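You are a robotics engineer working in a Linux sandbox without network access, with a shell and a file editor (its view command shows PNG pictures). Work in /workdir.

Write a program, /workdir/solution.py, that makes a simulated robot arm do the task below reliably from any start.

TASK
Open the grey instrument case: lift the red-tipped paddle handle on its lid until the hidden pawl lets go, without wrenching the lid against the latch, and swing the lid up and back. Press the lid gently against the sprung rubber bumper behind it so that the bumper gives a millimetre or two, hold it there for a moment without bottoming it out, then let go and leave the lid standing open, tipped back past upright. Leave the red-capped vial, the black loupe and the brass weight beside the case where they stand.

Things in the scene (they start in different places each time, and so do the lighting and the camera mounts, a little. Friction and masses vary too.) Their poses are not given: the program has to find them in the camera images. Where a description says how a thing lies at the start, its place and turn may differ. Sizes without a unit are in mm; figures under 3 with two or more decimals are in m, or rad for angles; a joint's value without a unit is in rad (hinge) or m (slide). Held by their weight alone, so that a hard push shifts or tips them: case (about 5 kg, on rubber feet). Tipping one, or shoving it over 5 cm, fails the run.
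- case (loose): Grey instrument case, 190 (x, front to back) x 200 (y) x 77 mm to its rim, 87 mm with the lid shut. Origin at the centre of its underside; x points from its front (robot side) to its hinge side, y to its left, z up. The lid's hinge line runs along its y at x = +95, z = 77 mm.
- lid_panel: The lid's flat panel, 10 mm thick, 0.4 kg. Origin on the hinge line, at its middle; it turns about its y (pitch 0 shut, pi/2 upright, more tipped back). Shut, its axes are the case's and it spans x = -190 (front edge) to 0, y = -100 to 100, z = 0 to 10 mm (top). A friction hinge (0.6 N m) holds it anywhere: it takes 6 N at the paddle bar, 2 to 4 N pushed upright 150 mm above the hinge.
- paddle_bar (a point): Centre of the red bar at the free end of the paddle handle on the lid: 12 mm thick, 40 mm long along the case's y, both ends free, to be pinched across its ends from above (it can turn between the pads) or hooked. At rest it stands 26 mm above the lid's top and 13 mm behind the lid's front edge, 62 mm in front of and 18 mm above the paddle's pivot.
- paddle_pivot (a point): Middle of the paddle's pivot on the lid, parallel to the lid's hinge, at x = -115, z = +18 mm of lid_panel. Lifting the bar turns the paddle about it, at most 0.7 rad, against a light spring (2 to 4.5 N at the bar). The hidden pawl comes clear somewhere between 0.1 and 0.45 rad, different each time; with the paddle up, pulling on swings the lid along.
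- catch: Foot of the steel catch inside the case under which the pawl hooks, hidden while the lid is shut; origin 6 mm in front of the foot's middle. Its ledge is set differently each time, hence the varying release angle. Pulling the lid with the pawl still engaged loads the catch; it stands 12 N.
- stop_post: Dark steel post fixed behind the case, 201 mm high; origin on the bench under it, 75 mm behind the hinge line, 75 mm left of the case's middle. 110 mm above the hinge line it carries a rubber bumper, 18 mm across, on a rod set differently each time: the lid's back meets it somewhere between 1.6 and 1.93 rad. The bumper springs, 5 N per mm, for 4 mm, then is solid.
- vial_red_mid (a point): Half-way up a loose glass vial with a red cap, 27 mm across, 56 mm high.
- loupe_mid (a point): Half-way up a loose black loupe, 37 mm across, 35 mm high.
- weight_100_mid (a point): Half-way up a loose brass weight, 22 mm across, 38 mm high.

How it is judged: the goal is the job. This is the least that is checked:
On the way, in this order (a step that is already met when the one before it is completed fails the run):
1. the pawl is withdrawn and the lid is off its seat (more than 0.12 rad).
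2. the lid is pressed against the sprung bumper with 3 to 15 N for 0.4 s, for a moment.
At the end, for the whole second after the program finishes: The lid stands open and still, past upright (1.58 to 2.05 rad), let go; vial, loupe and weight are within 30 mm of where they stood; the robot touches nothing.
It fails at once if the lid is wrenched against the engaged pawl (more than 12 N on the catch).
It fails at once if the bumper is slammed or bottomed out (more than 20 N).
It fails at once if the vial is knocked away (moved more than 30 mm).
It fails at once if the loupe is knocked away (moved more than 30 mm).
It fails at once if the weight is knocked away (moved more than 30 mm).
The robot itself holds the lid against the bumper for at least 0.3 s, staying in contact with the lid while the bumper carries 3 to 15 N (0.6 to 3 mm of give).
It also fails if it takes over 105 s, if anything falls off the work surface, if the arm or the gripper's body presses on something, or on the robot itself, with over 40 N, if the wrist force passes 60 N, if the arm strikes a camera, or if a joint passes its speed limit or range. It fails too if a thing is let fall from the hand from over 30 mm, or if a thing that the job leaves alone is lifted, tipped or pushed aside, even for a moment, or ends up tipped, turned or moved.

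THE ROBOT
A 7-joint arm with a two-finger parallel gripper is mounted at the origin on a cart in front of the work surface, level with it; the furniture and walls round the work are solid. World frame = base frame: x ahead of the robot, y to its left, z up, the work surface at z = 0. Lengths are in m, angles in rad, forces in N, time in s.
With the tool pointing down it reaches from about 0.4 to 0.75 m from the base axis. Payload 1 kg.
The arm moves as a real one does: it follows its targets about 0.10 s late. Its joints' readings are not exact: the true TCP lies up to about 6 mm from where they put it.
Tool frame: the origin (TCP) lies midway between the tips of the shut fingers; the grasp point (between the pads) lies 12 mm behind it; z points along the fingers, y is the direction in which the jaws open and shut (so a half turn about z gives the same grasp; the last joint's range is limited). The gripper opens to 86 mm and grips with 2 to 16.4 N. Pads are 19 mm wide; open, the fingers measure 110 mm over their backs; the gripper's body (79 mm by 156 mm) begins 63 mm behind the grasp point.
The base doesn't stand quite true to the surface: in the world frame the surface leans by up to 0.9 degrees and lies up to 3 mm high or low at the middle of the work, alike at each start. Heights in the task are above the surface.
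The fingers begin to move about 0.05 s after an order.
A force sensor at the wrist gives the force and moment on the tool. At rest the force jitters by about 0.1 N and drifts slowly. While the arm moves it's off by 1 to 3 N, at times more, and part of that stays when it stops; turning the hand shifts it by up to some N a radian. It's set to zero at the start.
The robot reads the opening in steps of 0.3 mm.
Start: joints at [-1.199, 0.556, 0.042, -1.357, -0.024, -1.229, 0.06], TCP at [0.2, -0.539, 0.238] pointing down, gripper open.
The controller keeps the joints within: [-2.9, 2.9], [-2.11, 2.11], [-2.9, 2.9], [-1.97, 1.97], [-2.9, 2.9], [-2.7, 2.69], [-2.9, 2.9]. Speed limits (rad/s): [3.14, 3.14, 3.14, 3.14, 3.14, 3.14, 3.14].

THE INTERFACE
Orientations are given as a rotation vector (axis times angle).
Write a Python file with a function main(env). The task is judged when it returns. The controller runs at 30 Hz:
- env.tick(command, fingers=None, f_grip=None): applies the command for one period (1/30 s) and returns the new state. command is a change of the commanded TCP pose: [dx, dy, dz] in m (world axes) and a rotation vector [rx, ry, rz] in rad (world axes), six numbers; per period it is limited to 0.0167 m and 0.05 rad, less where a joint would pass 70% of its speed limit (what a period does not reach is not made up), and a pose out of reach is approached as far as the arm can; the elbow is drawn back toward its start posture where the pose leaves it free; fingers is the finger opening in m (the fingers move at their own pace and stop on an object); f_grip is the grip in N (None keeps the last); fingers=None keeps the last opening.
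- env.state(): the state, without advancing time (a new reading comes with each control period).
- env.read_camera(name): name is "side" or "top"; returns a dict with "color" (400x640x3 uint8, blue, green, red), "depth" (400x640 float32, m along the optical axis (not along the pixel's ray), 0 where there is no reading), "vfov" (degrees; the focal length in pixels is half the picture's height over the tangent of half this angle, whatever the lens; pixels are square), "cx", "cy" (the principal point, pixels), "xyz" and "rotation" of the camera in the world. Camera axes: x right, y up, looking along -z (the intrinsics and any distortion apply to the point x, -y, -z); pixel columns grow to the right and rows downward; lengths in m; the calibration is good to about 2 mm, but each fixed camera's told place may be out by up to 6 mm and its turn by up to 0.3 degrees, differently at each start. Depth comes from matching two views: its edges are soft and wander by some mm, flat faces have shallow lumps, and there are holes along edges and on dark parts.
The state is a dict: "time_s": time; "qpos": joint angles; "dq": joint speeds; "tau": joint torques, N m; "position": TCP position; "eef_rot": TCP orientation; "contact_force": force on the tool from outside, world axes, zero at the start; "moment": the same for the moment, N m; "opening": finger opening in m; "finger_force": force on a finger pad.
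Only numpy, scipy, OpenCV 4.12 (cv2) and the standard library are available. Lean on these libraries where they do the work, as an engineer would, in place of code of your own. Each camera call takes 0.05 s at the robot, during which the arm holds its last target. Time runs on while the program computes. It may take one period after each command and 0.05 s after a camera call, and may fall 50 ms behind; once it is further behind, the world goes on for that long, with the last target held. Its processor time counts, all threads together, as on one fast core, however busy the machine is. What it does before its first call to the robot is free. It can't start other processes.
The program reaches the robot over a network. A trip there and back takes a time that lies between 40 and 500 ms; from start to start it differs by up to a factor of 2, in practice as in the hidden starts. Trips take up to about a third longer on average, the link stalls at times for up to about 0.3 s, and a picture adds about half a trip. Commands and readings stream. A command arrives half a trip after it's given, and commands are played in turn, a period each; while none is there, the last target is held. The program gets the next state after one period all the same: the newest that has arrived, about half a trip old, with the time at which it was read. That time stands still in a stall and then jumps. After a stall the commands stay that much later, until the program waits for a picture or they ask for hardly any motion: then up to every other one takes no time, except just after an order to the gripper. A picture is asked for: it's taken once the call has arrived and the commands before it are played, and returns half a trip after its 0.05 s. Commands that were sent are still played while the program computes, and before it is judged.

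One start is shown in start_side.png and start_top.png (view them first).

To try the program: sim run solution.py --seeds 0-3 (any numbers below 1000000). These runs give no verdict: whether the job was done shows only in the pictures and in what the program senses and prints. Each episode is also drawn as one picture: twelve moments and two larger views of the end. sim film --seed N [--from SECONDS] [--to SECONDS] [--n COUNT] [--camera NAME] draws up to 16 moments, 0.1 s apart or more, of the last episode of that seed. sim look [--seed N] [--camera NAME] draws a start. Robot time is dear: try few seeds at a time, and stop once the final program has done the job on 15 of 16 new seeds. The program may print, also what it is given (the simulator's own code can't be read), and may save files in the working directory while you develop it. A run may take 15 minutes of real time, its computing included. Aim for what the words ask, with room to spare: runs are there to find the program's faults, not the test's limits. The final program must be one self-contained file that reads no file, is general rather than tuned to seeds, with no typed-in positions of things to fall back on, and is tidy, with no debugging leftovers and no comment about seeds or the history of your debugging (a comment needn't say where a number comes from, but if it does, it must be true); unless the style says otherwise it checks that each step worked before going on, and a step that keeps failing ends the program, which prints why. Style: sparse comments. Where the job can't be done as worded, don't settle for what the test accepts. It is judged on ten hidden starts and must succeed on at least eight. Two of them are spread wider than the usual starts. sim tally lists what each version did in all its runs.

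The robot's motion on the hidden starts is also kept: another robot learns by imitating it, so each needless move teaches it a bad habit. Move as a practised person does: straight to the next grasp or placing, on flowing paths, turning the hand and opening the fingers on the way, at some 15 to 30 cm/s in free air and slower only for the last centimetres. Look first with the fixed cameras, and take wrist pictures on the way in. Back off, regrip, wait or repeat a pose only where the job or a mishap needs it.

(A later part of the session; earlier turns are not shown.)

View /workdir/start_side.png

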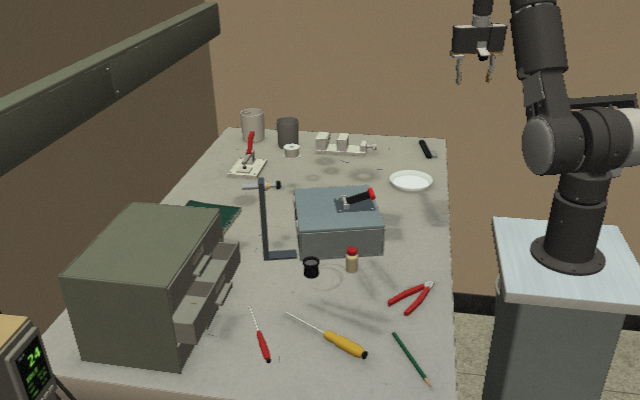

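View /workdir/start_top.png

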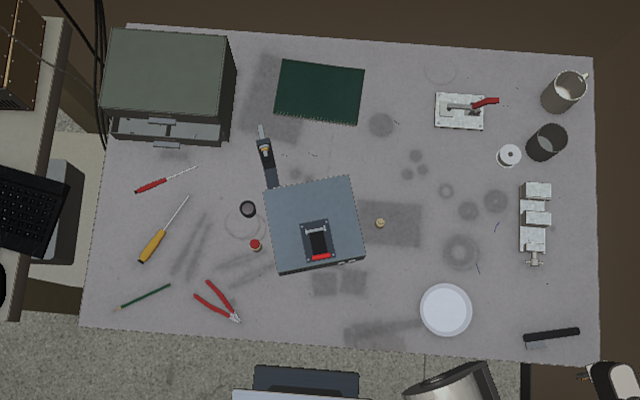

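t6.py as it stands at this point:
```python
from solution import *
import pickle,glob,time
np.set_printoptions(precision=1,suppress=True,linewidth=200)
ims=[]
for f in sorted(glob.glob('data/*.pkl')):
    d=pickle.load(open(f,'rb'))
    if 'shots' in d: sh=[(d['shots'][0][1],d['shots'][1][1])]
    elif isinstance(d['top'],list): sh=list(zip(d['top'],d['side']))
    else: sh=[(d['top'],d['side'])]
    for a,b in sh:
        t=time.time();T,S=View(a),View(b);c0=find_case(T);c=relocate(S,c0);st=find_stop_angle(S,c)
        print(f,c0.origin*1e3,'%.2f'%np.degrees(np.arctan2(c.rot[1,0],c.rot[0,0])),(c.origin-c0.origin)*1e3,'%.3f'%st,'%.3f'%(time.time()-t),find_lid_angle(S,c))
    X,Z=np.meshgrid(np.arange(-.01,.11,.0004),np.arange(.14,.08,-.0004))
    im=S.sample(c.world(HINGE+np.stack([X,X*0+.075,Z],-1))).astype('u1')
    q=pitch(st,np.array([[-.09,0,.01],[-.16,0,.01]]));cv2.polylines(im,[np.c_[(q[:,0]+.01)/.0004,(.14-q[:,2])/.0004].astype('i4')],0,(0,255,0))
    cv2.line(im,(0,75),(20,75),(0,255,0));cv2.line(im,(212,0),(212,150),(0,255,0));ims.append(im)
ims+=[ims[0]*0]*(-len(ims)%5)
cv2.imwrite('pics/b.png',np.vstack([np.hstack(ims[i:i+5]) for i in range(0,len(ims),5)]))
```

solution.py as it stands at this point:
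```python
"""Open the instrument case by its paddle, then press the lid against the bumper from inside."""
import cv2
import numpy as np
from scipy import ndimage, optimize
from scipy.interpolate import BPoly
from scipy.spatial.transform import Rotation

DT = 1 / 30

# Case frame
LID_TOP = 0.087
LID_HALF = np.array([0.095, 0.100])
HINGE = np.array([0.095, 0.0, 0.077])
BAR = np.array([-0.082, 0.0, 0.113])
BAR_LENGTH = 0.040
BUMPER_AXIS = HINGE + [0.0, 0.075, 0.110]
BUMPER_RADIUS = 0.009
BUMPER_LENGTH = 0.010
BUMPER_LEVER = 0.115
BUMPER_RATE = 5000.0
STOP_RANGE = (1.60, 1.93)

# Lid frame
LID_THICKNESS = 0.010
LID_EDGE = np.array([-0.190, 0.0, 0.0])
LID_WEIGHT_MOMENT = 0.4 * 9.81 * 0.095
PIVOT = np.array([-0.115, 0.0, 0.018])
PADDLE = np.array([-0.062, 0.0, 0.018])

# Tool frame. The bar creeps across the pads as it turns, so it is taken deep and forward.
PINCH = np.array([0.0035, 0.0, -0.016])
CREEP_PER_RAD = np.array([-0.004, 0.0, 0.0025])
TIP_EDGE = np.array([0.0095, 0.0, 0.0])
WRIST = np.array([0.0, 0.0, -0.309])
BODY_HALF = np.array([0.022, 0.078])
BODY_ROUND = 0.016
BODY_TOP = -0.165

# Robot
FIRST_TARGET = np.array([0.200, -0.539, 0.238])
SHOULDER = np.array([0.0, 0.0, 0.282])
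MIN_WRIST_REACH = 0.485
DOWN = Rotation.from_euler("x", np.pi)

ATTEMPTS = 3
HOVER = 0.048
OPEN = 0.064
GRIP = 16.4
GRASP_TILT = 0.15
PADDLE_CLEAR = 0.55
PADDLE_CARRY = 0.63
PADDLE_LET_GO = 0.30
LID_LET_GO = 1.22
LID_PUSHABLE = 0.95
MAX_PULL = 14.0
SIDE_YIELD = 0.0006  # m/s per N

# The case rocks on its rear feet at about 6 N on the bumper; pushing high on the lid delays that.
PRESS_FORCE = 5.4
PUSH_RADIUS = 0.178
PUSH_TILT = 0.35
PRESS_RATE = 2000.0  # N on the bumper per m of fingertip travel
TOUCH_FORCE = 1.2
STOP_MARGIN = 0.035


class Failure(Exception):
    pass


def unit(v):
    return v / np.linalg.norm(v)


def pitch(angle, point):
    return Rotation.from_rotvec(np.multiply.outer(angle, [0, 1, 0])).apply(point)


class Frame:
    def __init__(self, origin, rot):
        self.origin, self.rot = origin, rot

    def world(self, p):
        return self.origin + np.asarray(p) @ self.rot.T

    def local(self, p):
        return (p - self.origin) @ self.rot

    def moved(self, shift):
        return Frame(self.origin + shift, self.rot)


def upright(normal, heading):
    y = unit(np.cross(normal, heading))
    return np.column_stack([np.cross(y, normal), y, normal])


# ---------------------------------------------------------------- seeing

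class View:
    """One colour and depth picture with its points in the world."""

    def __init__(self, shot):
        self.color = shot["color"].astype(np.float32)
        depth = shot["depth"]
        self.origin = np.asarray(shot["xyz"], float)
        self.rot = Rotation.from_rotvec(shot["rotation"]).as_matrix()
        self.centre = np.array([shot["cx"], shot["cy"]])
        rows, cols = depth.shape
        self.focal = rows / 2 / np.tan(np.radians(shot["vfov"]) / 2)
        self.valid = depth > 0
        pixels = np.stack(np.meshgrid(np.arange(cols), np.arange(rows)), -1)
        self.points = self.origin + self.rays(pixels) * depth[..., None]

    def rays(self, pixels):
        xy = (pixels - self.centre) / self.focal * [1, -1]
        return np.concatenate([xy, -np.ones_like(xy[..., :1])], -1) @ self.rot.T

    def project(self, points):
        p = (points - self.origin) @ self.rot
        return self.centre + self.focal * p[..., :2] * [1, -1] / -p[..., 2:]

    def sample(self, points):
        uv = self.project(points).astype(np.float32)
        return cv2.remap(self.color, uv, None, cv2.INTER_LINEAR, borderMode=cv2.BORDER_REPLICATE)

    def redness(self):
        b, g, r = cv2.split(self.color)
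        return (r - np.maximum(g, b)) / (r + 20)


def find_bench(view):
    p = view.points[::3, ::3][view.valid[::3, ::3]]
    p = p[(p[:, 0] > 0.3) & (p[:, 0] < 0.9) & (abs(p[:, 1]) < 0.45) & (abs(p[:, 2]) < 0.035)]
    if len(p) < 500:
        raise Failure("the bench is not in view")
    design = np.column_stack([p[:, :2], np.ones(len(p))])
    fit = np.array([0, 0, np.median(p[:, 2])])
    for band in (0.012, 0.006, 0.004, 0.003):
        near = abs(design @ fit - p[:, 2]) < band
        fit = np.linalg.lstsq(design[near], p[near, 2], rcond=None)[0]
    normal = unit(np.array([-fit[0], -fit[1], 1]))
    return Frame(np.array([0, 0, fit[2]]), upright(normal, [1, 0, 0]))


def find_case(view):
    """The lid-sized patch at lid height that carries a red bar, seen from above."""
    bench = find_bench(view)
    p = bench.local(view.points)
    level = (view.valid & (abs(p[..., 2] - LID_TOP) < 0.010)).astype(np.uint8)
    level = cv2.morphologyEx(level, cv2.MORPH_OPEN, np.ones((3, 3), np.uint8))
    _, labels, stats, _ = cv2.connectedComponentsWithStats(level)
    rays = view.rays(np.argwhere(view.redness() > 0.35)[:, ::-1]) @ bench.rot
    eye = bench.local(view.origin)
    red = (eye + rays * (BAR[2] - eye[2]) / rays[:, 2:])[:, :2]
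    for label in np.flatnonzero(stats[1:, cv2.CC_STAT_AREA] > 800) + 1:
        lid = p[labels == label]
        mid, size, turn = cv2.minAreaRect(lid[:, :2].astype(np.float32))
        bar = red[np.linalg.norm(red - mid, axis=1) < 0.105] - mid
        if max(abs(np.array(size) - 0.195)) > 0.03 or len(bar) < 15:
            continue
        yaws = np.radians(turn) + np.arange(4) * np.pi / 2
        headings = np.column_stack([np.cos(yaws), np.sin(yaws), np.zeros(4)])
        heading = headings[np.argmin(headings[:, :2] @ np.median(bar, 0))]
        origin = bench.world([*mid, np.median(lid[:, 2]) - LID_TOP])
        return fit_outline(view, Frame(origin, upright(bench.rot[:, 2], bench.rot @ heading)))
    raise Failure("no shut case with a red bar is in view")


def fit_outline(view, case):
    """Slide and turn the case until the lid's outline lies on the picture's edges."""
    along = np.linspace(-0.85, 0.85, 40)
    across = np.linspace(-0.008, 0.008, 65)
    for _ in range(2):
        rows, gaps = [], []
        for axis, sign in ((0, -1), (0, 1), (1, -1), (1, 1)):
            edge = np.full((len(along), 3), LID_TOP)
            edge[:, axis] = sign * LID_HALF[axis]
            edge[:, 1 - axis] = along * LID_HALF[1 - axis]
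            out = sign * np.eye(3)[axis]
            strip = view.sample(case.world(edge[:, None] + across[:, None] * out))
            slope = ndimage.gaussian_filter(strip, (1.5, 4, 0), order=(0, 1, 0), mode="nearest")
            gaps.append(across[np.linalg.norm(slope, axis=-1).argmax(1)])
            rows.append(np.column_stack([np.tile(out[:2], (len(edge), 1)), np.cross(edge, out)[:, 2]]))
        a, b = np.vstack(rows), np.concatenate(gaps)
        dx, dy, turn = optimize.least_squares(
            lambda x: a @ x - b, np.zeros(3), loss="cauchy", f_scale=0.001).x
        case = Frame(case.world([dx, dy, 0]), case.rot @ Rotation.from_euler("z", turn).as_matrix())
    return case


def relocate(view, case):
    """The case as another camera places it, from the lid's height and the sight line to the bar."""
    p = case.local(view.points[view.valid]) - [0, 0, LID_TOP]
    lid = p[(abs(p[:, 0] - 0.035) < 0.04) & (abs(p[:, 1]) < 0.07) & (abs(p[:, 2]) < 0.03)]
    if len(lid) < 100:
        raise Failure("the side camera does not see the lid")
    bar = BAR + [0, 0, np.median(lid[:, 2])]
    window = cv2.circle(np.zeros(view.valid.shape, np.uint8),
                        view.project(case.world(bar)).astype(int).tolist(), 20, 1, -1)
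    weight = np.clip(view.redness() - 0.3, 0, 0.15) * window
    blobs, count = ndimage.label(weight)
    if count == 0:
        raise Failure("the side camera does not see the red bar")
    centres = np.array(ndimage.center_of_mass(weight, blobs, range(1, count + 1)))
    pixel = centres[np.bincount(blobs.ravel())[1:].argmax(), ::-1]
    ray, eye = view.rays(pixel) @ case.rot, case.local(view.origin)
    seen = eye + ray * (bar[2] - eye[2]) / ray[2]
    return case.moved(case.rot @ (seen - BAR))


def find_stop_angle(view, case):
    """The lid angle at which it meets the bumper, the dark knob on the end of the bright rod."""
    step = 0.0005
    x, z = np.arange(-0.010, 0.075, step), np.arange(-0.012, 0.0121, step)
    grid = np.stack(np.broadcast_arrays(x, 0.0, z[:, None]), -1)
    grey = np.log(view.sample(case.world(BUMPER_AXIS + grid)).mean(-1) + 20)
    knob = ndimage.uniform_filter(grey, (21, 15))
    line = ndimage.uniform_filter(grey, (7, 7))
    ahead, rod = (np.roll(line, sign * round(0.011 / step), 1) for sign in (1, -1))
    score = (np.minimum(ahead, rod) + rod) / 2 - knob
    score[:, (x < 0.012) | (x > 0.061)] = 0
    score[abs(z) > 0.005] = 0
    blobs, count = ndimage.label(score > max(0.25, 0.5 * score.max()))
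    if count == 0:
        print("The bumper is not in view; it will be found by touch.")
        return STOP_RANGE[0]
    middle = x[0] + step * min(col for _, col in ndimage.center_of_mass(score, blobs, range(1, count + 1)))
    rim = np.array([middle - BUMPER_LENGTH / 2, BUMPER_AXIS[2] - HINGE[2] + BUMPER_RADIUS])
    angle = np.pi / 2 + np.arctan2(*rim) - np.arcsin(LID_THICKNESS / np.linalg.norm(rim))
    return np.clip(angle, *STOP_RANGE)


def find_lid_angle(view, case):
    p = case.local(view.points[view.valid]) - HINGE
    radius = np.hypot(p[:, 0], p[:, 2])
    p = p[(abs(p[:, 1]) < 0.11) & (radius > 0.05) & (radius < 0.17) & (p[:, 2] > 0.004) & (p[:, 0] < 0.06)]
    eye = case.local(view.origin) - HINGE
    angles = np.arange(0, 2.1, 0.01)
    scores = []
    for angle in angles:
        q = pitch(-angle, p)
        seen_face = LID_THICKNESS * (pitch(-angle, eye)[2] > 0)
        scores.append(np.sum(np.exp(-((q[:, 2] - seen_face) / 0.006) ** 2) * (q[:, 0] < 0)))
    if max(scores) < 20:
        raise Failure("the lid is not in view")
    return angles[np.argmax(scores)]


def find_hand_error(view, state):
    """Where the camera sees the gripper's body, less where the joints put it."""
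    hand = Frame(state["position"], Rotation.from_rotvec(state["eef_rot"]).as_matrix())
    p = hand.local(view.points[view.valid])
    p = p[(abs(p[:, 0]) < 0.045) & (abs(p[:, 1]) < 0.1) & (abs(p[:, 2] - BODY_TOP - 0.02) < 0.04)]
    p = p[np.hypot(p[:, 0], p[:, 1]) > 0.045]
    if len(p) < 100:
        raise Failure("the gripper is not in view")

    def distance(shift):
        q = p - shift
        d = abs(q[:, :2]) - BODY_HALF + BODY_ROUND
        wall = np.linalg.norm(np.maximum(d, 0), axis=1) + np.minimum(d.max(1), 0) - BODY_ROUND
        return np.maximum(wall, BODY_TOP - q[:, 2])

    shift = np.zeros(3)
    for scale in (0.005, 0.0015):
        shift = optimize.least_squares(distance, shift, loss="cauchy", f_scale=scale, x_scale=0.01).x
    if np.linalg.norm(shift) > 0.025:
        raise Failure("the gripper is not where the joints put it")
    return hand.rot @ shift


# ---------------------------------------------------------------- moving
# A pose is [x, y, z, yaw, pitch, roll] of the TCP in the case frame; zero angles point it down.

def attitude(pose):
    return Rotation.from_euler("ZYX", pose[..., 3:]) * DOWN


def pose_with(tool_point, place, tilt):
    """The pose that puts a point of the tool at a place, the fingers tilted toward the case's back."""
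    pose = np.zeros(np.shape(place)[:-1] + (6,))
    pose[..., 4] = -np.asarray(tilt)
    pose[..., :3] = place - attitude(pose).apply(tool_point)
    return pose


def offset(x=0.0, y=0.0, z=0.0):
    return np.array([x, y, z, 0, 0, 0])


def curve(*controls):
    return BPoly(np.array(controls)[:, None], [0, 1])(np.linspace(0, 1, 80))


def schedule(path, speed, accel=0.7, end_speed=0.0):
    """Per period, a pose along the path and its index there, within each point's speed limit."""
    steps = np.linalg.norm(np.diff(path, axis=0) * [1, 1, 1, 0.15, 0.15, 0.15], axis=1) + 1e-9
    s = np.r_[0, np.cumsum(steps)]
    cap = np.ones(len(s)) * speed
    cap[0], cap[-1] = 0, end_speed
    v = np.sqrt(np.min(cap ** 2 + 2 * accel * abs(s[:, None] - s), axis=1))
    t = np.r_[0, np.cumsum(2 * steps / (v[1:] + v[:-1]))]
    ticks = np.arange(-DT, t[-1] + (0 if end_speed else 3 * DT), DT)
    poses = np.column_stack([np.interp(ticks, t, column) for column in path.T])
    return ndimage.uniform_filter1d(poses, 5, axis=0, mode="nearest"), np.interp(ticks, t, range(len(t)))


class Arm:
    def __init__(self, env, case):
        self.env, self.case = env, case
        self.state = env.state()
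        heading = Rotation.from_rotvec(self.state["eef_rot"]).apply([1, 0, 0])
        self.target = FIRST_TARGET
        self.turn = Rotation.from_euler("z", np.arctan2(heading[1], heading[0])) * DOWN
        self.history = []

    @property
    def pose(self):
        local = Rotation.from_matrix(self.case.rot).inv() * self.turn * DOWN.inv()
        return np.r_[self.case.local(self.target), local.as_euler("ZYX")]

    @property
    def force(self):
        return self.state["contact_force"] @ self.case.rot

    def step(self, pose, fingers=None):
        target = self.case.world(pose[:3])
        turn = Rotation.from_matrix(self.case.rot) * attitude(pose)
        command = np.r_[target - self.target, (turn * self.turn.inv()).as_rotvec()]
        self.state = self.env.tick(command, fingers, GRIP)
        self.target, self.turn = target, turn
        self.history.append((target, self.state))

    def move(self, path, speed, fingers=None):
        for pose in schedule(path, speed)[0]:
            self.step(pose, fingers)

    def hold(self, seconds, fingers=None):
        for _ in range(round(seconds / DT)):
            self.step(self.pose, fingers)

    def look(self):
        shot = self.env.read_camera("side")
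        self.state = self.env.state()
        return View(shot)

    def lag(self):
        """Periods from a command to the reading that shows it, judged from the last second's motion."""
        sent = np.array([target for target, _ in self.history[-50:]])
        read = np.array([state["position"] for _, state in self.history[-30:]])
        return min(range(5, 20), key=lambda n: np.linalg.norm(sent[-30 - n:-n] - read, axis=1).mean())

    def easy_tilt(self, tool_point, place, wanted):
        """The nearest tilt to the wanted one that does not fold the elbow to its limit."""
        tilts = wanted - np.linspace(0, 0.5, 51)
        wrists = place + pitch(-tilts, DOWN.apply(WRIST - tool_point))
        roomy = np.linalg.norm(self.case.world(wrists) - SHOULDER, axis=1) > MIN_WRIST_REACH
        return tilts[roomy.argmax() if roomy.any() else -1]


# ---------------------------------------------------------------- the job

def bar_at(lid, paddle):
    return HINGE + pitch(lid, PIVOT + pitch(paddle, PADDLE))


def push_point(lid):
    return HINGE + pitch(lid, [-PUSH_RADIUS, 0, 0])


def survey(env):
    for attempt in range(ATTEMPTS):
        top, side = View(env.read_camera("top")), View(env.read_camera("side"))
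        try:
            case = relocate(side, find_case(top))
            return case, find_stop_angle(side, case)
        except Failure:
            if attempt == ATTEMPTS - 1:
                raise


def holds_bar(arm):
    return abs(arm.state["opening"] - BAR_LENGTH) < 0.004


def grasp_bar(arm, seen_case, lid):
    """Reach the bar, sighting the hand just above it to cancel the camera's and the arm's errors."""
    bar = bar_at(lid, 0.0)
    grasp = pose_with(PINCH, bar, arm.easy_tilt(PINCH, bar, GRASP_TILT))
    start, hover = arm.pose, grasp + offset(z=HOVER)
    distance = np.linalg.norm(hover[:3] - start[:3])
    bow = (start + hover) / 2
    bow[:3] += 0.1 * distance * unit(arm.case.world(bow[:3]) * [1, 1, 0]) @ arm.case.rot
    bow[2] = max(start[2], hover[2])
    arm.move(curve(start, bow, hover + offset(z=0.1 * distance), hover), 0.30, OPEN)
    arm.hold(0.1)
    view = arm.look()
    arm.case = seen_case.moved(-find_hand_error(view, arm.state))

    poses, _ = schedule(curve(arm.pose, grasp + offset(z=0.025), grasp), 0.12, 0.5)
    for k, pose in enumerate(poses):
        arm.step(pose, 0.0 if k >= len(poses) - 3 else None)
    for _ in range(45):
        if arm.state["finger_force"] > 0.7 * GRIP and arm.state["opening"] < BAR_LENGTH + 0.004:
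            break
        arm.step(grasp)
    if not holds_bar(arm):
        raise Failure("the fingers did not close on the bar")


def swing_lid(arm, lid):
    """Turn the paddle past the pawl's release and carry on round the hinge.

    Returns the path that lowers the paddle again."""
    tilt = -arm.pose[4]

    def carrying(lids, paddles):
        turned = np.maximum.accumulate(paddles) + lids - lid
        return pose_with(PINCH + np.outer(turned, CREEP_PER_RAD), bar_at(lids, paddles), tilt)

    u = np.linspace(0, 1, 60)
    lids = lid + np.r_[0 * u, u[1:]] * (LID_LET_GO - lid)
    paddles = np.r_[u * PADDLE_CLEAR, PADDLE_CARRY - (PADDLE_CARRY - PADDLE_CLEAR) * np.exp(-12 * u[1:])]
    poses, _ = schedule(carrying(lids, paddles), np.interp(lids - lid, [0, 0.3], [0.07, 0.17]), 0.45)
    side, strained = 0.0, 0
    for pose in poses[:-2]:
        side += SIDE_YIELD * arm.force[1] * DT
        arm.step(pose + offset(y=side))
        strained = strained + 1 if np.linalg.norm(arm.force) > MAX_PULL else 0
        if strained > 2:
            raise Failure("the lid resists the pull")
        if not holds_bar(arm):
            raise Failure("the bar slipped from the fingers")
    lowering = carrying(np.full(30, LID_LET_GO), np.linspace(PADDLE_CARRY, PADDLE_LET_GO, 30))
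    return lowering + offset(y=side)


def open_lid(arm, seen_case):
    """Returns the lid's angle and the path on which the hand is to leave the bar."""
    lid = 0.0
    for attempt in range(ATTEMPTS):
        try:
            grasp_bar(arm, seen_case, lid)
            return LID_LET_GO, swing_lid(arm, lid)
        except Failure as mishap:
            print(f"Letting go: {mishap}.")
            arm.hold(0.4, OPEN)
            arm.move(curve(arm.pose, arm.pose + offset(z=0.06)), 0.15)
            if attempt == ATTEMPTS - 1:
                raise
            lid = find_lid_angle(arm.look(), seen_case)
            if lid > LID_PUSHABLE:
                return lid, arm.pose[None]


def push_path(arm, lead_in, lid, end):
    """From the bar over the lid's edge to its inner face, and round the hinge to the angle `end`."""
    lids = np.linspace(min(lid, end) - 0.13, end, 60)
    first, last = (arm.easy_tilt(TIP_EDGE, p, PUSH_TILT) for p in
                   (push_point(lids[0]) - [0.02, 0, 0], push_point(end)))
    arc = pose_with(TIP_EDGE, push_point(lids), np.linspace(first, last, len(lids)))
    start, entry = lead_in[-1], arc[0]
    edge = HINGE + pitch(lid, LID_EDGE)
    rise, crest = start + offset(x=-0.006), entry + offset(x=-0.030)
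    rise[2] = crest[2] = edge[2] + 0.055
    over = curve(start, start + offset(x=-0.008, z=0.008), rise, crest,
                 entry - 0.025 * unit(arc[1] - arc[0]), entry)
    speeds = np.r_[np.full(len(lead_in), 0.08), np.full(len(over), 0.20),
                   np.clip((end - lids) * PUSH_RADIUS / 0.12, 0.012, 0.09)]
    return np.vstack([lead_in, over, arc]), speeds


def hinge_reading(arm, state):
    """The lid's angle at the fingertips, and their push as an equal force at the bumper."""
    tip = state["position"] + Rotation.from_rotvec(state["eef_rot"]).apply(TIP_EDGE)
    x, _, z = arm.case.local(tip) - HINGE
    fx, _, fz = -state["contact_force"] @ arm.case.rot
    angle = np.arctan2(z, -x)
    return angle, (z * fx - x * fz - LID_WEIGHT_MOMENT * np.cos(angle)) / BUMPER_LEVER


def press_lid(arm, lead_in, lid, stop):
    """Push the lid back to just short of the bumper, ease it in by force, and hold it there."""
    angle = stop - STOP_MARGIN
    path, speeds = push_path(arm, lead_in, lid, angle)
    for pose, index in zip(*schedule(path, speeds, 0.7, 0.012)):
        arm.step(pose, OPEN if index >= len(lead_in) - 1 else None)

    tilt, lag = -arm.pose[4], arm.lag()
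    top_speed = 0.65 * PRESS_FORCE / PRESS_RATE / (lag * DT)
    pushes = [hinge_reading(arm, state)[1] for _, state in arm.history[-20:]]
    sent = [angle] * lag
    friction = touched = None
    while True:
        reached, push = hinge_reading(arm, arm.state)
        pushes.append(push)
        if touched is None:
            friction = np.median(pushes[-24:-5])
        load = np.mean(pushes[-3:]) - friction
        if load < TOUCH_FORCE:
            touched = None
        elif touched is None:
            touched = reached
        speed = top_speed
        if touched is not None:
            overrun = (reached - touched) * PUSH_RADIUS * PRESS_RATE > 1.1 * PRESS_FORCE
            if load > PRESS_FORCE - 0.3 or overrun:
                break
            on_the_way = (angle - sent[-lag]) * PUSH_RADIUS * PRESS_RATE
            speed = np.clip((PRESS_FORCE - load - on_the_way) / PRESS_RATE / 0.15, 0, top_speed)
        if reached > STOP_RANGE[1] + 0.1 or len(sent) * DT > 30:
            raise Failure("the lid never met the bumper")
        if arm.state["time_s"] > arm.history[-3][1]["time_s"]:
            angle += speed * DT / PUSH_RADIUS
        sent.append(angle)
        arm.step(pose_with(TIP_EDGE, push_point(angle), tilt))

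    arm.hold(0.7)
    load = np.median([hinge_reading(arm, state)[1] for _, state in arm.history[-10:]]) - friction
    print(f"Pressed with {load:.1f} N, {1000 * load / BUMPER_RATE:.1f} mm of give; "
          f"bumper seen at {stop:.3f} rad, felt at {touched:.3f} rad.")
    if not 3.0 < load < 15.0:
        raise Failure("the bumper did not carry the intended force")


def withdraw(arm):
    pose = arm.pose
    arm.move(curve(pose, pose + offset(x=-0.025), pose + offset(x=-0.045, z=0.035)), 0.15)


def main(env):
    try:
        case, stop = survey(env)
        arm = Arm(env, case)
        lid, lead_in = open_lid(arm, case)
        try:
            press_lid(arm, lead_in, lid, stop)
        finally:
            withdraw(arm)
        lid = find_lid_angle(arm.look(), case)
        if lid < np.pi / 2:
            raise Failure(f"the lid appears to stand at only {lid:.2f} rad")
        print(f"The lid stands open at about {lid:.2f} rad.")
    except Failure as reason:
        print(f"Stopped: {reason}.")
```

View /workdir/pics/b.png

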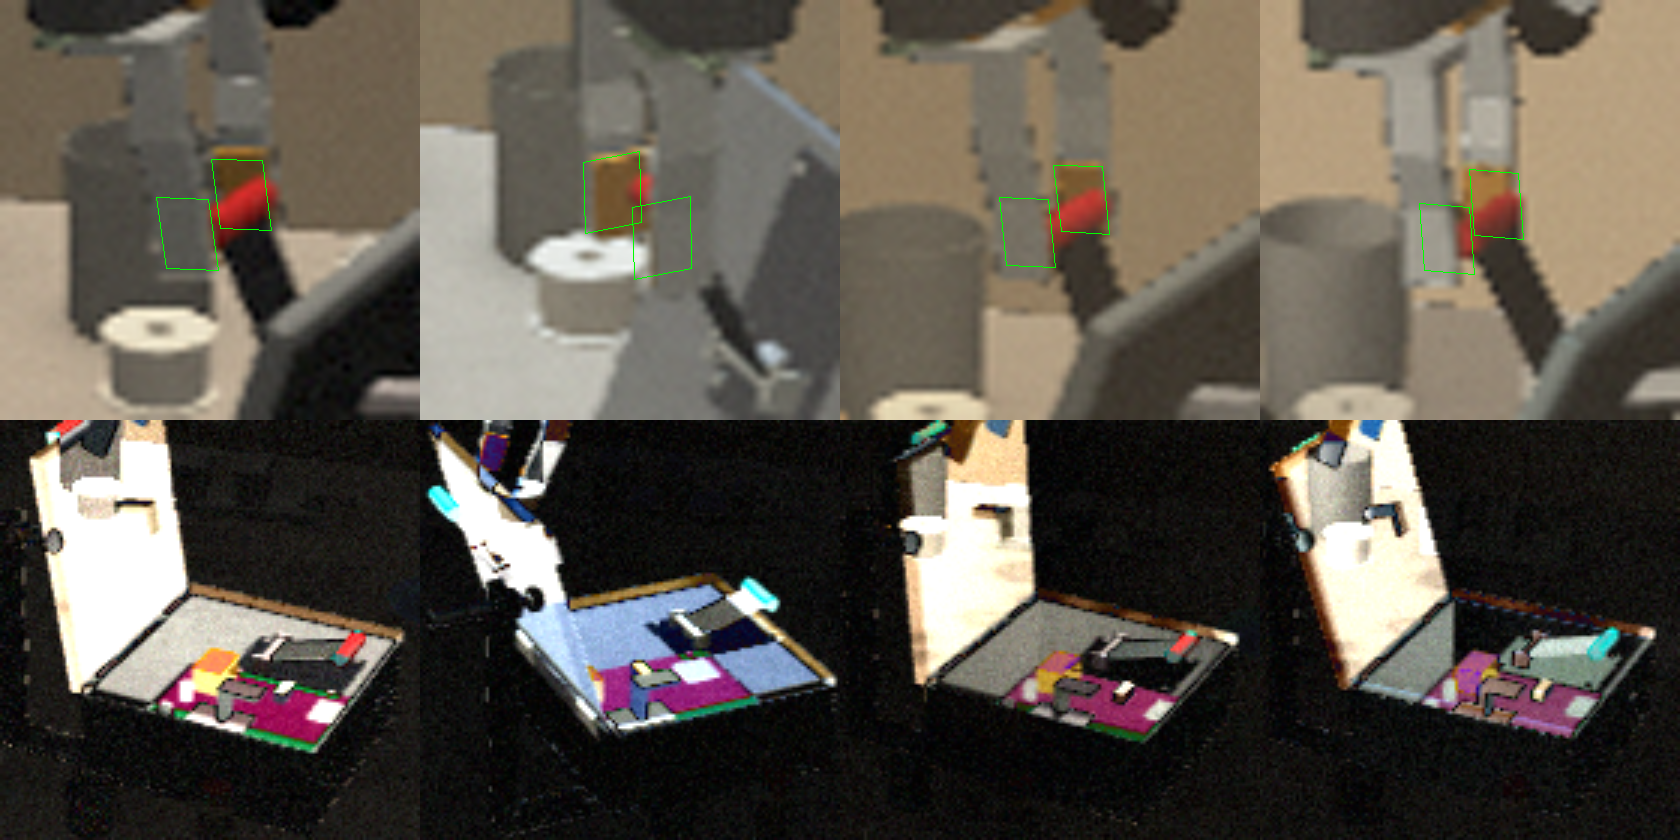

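```bash
cd /workdir; cat > t11.py <<'E'
from solution import *
import pickle,sys,glob
np.set_printoptions(precision=1,suppress=True,linewidth=220)
for f in sys.argv[1:]:
    d=pickle.load(open(f,'rb'));T,S,H=[View(s[1]) for s in d['shots'][:3]]
    c0=find_case(T);c=relocate(S,c0);C=Frame(*d['log'][-1]['case'])
    k=[i for i,s in enumerate(d['log']) if s['finger_force']>15][3]
    y=C.local(d['log'][k]['position'])[1]
    out=[]
    for v in(S,H):
        p=c.local(v.points[v.valid])
        w=p[(abs(p[:,0])<.08)&(abs(p[:,1]-.1)<.015)&(p[:,2]>.02)&(p[:,2]<.07)]
        l=p[(abs(p[:,0]-.035)<.04)&(abs(p[:,1])<.07)&(abs(p[:,2]-LID_TOP)<.02)]
        out+=[np.median(w[:,1])-.1,np.median(l[:,2])-LID_TOP]
    o=c.local(fit_outline(S,c).origin)
    es=[find_hand_error(View(s[1]),s[2])@c.rot*1e3 for s in d['shots'][2:]]
    print(f[-9:],'yaw %.0f'%np.degrees(np.arctan2(c.rot[1,0],c.rot[0,0])),'true y %.1f'%(y*1e3),'top',C.local(c0.origin)*1e3,'wall,lid',np.array(out)*1e3,'outl',o[:2]*1e3,'hand',es[0],es[1],np.mean(es[1:],0))
E
python3 t11.py data/r*.pkl
```

```text
38644.pkl yaw 37 true y -1.5 top [5.4 0.4 9. ] wall,lid [ 1.8 -0.   1.7 -0. ] outl [2.  3.1] hand [ 7.9 -1.9 -2.9] [6.9 1.3 8.4] [7.3 2.6 0.3]
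38987.pkl yaw -12 true y 1.5 top [1.4 1.  8.2] wall,lid [1.5 0.1 0.8 1.5] outl [-0.9  0.8] hand [0.6 4.3 9.5] [-0.8  2.4  8.4] [-1.4  3.9  8.6]
98931.pkl yaw 37 true y -1.5 top [5.4 0.4 9. ] wall,lid [ 1.8 -0.   1.7 -0. ] outl [2.  3.1] hand [ 7.9 -1.9 -2.9] [ 7.   0.4 -6.4] [ 6.9  1.4 -3.8]
00114.pkl yaw -12 true y 1.4 top [1.4 1.  8.2] wall,lid [1.5 0.1 0.8 1.5] outl [-0.9  0.8] hand [0.6 4.3 9.5] [-1.6  4.4  8.7] [-2.1  4.8  8.4]
65797.pkl yaw -16 true y -3.5 top [2.1 2.  1.4] wall,lid [-2.3  0.  -2.  -0.1] outl [-1.3  1.1] hand [1.3 8.3 2.2] [-3.2 10.9 -2. ] [-0.9 10.4 -1.9]
66188.pkl yaw -12 true y 1.1 top [1.3 0.7 8.2] wall,lid [1.5 0.1 0.8 1.5] outl [-0.9  0.8] hand [0.5 4.  9.4] [-3.8  4.7 10.2] [-2.6  5.8  8.5]
66841.pkl yaw 37 true y -1.0 top [5.5 0.8 9. ] wall,lid [ 1.8 -0.   1.7 -0. ] outl [2.  3.1] hand [ 8.1 -1.4 -2.9] [ 4.1  3.4 -3.3] [ 6.6  2.6 -4.9]
66851.pkl yaw -13 true y -6.9 top [-7.1 -6.1  2.2] wall,lid [-3.  -0.2 -2.9 -0.3] outl [-0.9  2.7] hand [11.2 -1.7  5.6] [8.9 0.7 2.8] [10.   1.   4.2]
```

```bash
cd /workdir; python3 - <<'E'
s=open('solution.py').read()
def rep(a,b):
    global s
    assert a in s,a
    s=s.replace(a,b)
rep('''from the lid's height and the sight line to the bar."""''','''from the sight line to the bar and the case's faces."""''')
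a=s.index("    window = cv2.circle");b=s.index("def find_stop_angle")
s=s[:a]+'''    expected = view.project(case.world(bar))
    window = cv2.circle(np.zeros(view.valid.shape, np.uint8), expected.astype(int).tolist(), 25, 1, -1)
    weight = np.clip(view.redness() - 0.3, 0, 0.15) * window
    blobs, _ = ndimage.label(weight)
    large = np.flatnonzero(np.bincount(blobs.ravel())[1:] > 12) + 1
    if len(large) == 0:
        raise Failure("the side camera does not see the red bar")
    centres = np.array(ndimage.center_of_mass(weight, blobs, large))[:, ::-1]
    pixel = centres[np.linalg.norm(centres - expected, axis=1).argmin()]
    ray, eye = view.rays(pixel) @ case.rot, case.local(view.origin)
    shift = eye + ray * (bar[2] - eye[2]) / ray[2] - BAR
    p = p - shift - [0, LID_HALF[1], 0]
    wall = p[(abs(p[:, 0]) < 0.08) & (abs(p[:, 1]) < 0.012) & (abs(p[:, 2] + 0.04) < 0.025)]
    if len(wall) > 100:
        shift += 0.5 * ray * np.median(wall[:, 1]) / ray[1]
    return case.moved(case.rot @ shift)


'''+s[b:]
rep("OPEN = 0.064","OPEN = 0.070")
rep("LID_LET_GO = 1.22\n","LID_LET_GO = 1.26\nLID_SHORTFALL = 0.05\n")
rep("return LID_LET_GO, swing_lid","return LID_LET_GO - LID_SHORTFALL, swing_lid")
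rep("min(lid, end) - 0.13","min(lid, end) - 0.16")
a=s.index("def press_lid");b=s.index("def withdraw")
s=s[:a]+'''def ease_into_bumper(arm, angle):
    """Creep on until the push exceeds the hinge's friction by PRESS_FORCE; returns that friction."""
    tilt, lag = -arm.pose[4], arm.lag()
    top_speed = 0.65 * PRESS_FORCE / PRESS_RATE / (lag * DT)
    readings = [hinge_reading(arm, state) for _, state in arm.history[-20:]]
    pushes = [push for reached, push in readings if reached > LID_TOUCHED]
    sent = [angle] * lag
    friction = touched = None
    while angle < STOP_RANGE[1] + 0.1 and len(sent) * DT < 40:
        reached, push = hinge_reading(arm, arm.state)
        if reached > LID_TOUCHED:
            pushes.append(push)
        if touched is None and len(pushes) > 8:
            friction = np.median(pushes[-24:-5])
        load = 0.0 if friction is None else np.mean(pushes[-3:]) - friction
        speed = top_speed
        if load < TOUCH_FORCE:
            touched = None
        else:
            touched = touched or reached
            rocking = (reached - touched) * PUSH_RADIUS * PRESS_RATE > 1.1 * PRESS_FORCE
            if load > PRESS_FORCE - 0.3 or (rocking and load > 2 * TOUCH_FORCE):
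                return friction
            if rocking:  # too little force for that: the sensor's zero has shifted
                touched = None
            on_the_way = (angle - sent[-lag]) * PUSH_RADIUS * PRESS_RATE
            speed = np.clip((PRESS_FORCE - load - on_the_way) / PRESS_RATE / 0.15, 0, top_speed)
        if arm.state["time_s"] > arm.history[-3][1]["time_s"]:  # wait out a stalled link
            angle += speed * DT / PUSH_RADIUS
        sent.append(angle)
        arm.step(pose_with(TIP_EDGE, push_point(angle), tilt))
    raise Failure("the lid never met the bumper")


def press_lid(arm, lead_in, lid, stop):
    """Push the lid back to just short of the bumper, ease it in by force, and hold it there."""
    path, speeds = push_path(arm, lead_in, lid, stop - STOP_MARGIN)
    for pose, index in zip(*schedule(path, speeds, 0.7, 0.012)):
        arm.step(pose, OPEN if index >= len(lead_in) - 1 else None)
    friction = ease_into_bumper(arm, stop - STOP_MARGIN)
    arm.hold(0.7)
    angles, pushes = np.transpose([hinge_reading(arm, state) for _, state in arm.history[-18:]])
    loads = pushes - friction
    print(f"Bumper seen at {stop:.3f} rad; lid held at {angles.mean():.3f} rad with "
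          f"{loads.mean():.1f} N, {1000 * loads.mean() / BUMPER_RATE:.1f} mm of give.")
    if not 3.0 < np.median(loads) < 15.0:
        raise Failure("the bumper did not carry the intended force")


'''+s[b:]
rep("LID_PUSHABLE = 0.95\n","LID_PUSHABLE = 0.95\nLID_TOUCHED = 1.42  # past this the fingers are sure to be on the lid\n")
rep("if lid < np.pi / 2:","if lid < stop - 0.15:")
open('solution.py','w').write(s)
E
python3 t6.py | tail -3; cat solution.py rec.py > dev.py; sim run dev.py --seeds 12-19 | tee out.txt
cat > st.py <<'E'
from solution import *
import pickle,sys,re
t=open('out.txt').read()
for seed,f in re.findall(r'seed (\d+): .*?(data/r\d+.pkl)',t,re.S):
    d=pickle.load(open(f,'rb'));L=d['log'];C=Frame(*L[-1]['case'])
    class A:case=C
    k=[i for i,s in enumerate(L) if s['finger_force']>15]
    y=C.local(L[k[2]]['position'])[1]
    R=np.array([hinge_reading(A,s) for s in L]);F=np.array([s['contact_force']@C.rot for s in L])
    e=[i for i,s in enumerate(L) if s['who']==['ease_into_bumper']]
    lo=k[-1]+R[k[-1]:e[0],0].argmin();c=lo+np.argmax(R[lo:,1]>0)
    fr=np.median(R[e[-1]-35:e[-1]-16,1]);on=e[-1]-np.argmax(R[e[-1]:0:-1,1]<fr+1)
    hold=R[e[-1]+10:e[-1]+21]
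    print(seed,'xy %.3f %.3f yaw %.0f'%(*C.origin[:2],np.degrees(np.arctan2(C.rot[1,0],C.rot[0,0]))),'tilt %.2f'%-L[k[0]]['pose'][4],'yerr %.1f'%(y*1e3),'minop %.1f'%(min(s['opening'] for s in L)*1e3),'Fmax %.1f'%np.linalg.norm(F[k],axis=1).max(),
      'Fpre %.1f'%np.linalg.norm(F[k[0]-25:k[0]-4],axis=1).max(),'Fover %.1f'%np.linalg.norm(F[k[-1]+5:lo+1],axis=1).max(),'lid %.2f'%R[c,0],'creep %.1fs'%(len(e)/30),'fric %.1f'%fr,'total %.1f'%hold[:,1].mean(),'travel %.1f'%((hold[:,0].mean()-R[on,0])*178),'q4 %.2f %.2f'%(min(s['qpos'][3] for s in L),max(s['qpos'][3] for s in L)))
E
python3 st.py
```

```text
data/r224166188.pkl [506.5 -26.6   4. ] -12.10 [-0.2  4.2  1.6] 1.734 0.071 0.0
data/r224166841.pkl [519.2 -46.1   5. ] 36.91 [  3.2   0.6 -11.4] 1.846 0.070 0.0
data/r224166851.pkl [506.  -96.2  -0.8] -12.53 [19.  -1.3  2.6] 1.850 0.067 0.0
seed 12: ran (14.77 s, 0.07 s of it while the program computed)
  peaks (forces smoothed over 0.04 s; joint_speed as a share of its limit): {'wrist_N': 8.52, 'joint_speed': 0.37}
  printed:
    Bumper seen at 1.675 rad; lid held at 1.690 rad with 5.3 N, 1.1 mm of give.
    The lid stands open at about 1.67 rad.
    data/r224283064.pkl
seed 13: ran (15.16 s, 0.07 s of it while the program computed)
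  peaks (forces smoothed over 0.04 s; joint_speed as a share of its limit): {'wrist_N': 8.12, 'joint_speed': 0.35}
  printed:
    Bumper seen at 1.860 rad; lid held at 1.885 rad with 5.5 N, 1.1 mm of give.
    The lid stands open at about 1.91 rad.
    data/r224285007.pkl
seed 14: ran (14.99 s, 0.07 s of it while the program computed)
  peaks (forces smoothed over 0.04 s; joint_speed as a share of its limit): {'wrist_N': 9.38, 'joint_speed': 0.33}
  printed:
    Bumper seen at 1.757 rad; lid held at 1.778 rad with 5.4 N, 1.1 mm of give.
    The lid stands open at about 1.81 rad.
    data/r224283365.pkl
seed 15: ran (14.62 s, 0.08 s of it while the program computed)
  peaks (forces smoothed over 0.04 s; joint_speed as a share of its limit): {'wrist_N': 9.14, 'joint_speed': 0.37}
  printed:
    Bumper seen at 1.651 rad; lid held at 1.660 rad with 5.8 N, 1.2 mm of give.
    The lid stands open at about 1.65 rad.
    data/r224284128.pkl
seed 16: ran (13.93 s, 0.12 s of it while the program computed)
  peaks (forces smoothed over 0.04 s; joint_speed as a share of its limit): {'wrist_N': 8.92, 'joint_speed': 0.37}
  printed:
    Bumper seen at 1.623 rad; lid held at 1.629 rad with 5.6 N, 1.1 mm of give.
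    The lid stands open at about 1.61 rad.
    data/r224298660.pkl
seed 17: ran (16.31 s, 0.14 s of it while the program computed)
  peaks (forces smoothed over 0.04 s; joint_speed as a share of its limit): {'wrist_N': 8.11, 'joint_speed': 0.33}
  printed:
    Bumper seen at 1.706 rad; lid held at 1.738 rad with 5.4 N, 1.1 mm of give.
    The lid stands open at about 1.68 rad.
    data/r224300949.pkl
seed 18: ran (16.21 s, 0.16 s of it while the program computed)
  peaks (forces smoothed over 0.04 s; joint_speed as a share of its limit): {'wrist_N': 9.13, 'joint_speed': 0.37}
  printed:
    Bumper seen at 1.763 rad; lid held at 1.783 rad with 5.1 N, 1.0 mm of give.
    The lid stands open at about 1.76 rad.
    data/r224302032.pkl
seed 19: ran (15.58 s, 0.13 s of it while the program computed)
  peaks (forces smoothed over 0.04 s; joint_speed as a share of its limit): {'wrist_N': 9.53, 'joint_speed': 0.36}
  printed:
    Bumper seen at 1.798 rad; lid held at 1.821 rad with 5.8 N, 1.2 mm of give.
    The lid stands open at about 1.80 rad.
    data/r224302306.pkl
seed 12 drawn, picture: /workdir/pics/film_28_12.png
seed 13 drawn, picture: /workdir/pics/film_28_13.png
seed 14 drawn, picture: /workdir/pics/film_28_14.png
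seed 15 drawn, picture: /workdir/pics/film_28_15.png
seed 16 drawn, picture: /workdir/pics/film_28_16.png
seed 17 drawn, picture: /workdir/pics/film_28_17.png
seed 18 drawn, picture: /workdir/pics/film_28_18.png
seed 19 drawn, picture: /workdir/pics/film_28_19.png
8 run
12 xy 0.513 0.046 yaw -1 tilt -0.12 yerr -2.9 minop 39.8 Fmax 9.2 Fpre 1.6 Fover 2.2 lid 1.05 creep 1.7s fric 4.9 total 10.3 travel 2.1 q4 -1.91 -1.01
13 xy 0.506 0.032 yaw 22 tilt -0.17 yerr -0.4 minop 39.8 Fmax 9.0 Fpre 1.6 Fover 2.1 lid 1.09 creep 1.9s fric 4.2 total 9.7 travel 2.3 q4 -1.91 -1.03
14 xy 0.547 0.003 yaw 22 tilt 0.03 yerr -1.9 minop 39.8 Fmax 9.6 Fpre 1.8 Fover 2.4 lid 1.06 creep 1.9s fric 4.4 total 9.8 travel 2.2 q4 -1.92 -1.09
15 xy 0.512 0.081 yaw -5 tilt -0.12 yerr -2.2 minop 39.8 Fmax 9.8 Fpre 1.2 Fover 2.3 lid 1.05 creep 1.6s fric 5.4 total 11.2 travel 2.4 q4 -1.92 -1.00
16 xy 0.520 -0.147 yaw -18 tilt -0.04 yerr -2.7 minop 39.4 Fmax 9.9 Fpre 1.3 Fover 2.3 lid 1.05 creep 1.5s fric 4.6 total 10.0 travel 2.3 q4 -1.90 -1.00
17 xy 0.546 -0.036 yaw 20 tilt 0.01 yerr -1.6 minop 39.4 Fmax 8.5 Fpre 1.2 Fover 2.7 lid 1.05 creep 3.0s fric 7.0 total 10.7 travel 1.2 q4 -1.91 -1.06
18 xy 0.501 -0.017 yaw -5 tilt -0.18 yerr -3.2 minop 39.8 Fmax 9.6 Fpre 1.5 Fover 2.1 lid 1.05 creep 2.5s fric 5.4 total 9.8 travel 1.9 q4 -1.90 -1.00
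19 xy 0.526 0.066 yaw -4 tilt -0.05 yerr -2.8 minop 39.8 Fmax 10.2 Fpre 2.1 Fover 2.8 lid 1.05 creep 2.0s fric 4.9 total 10.7 travel 2.4 q4 -1.92 -1.04
```

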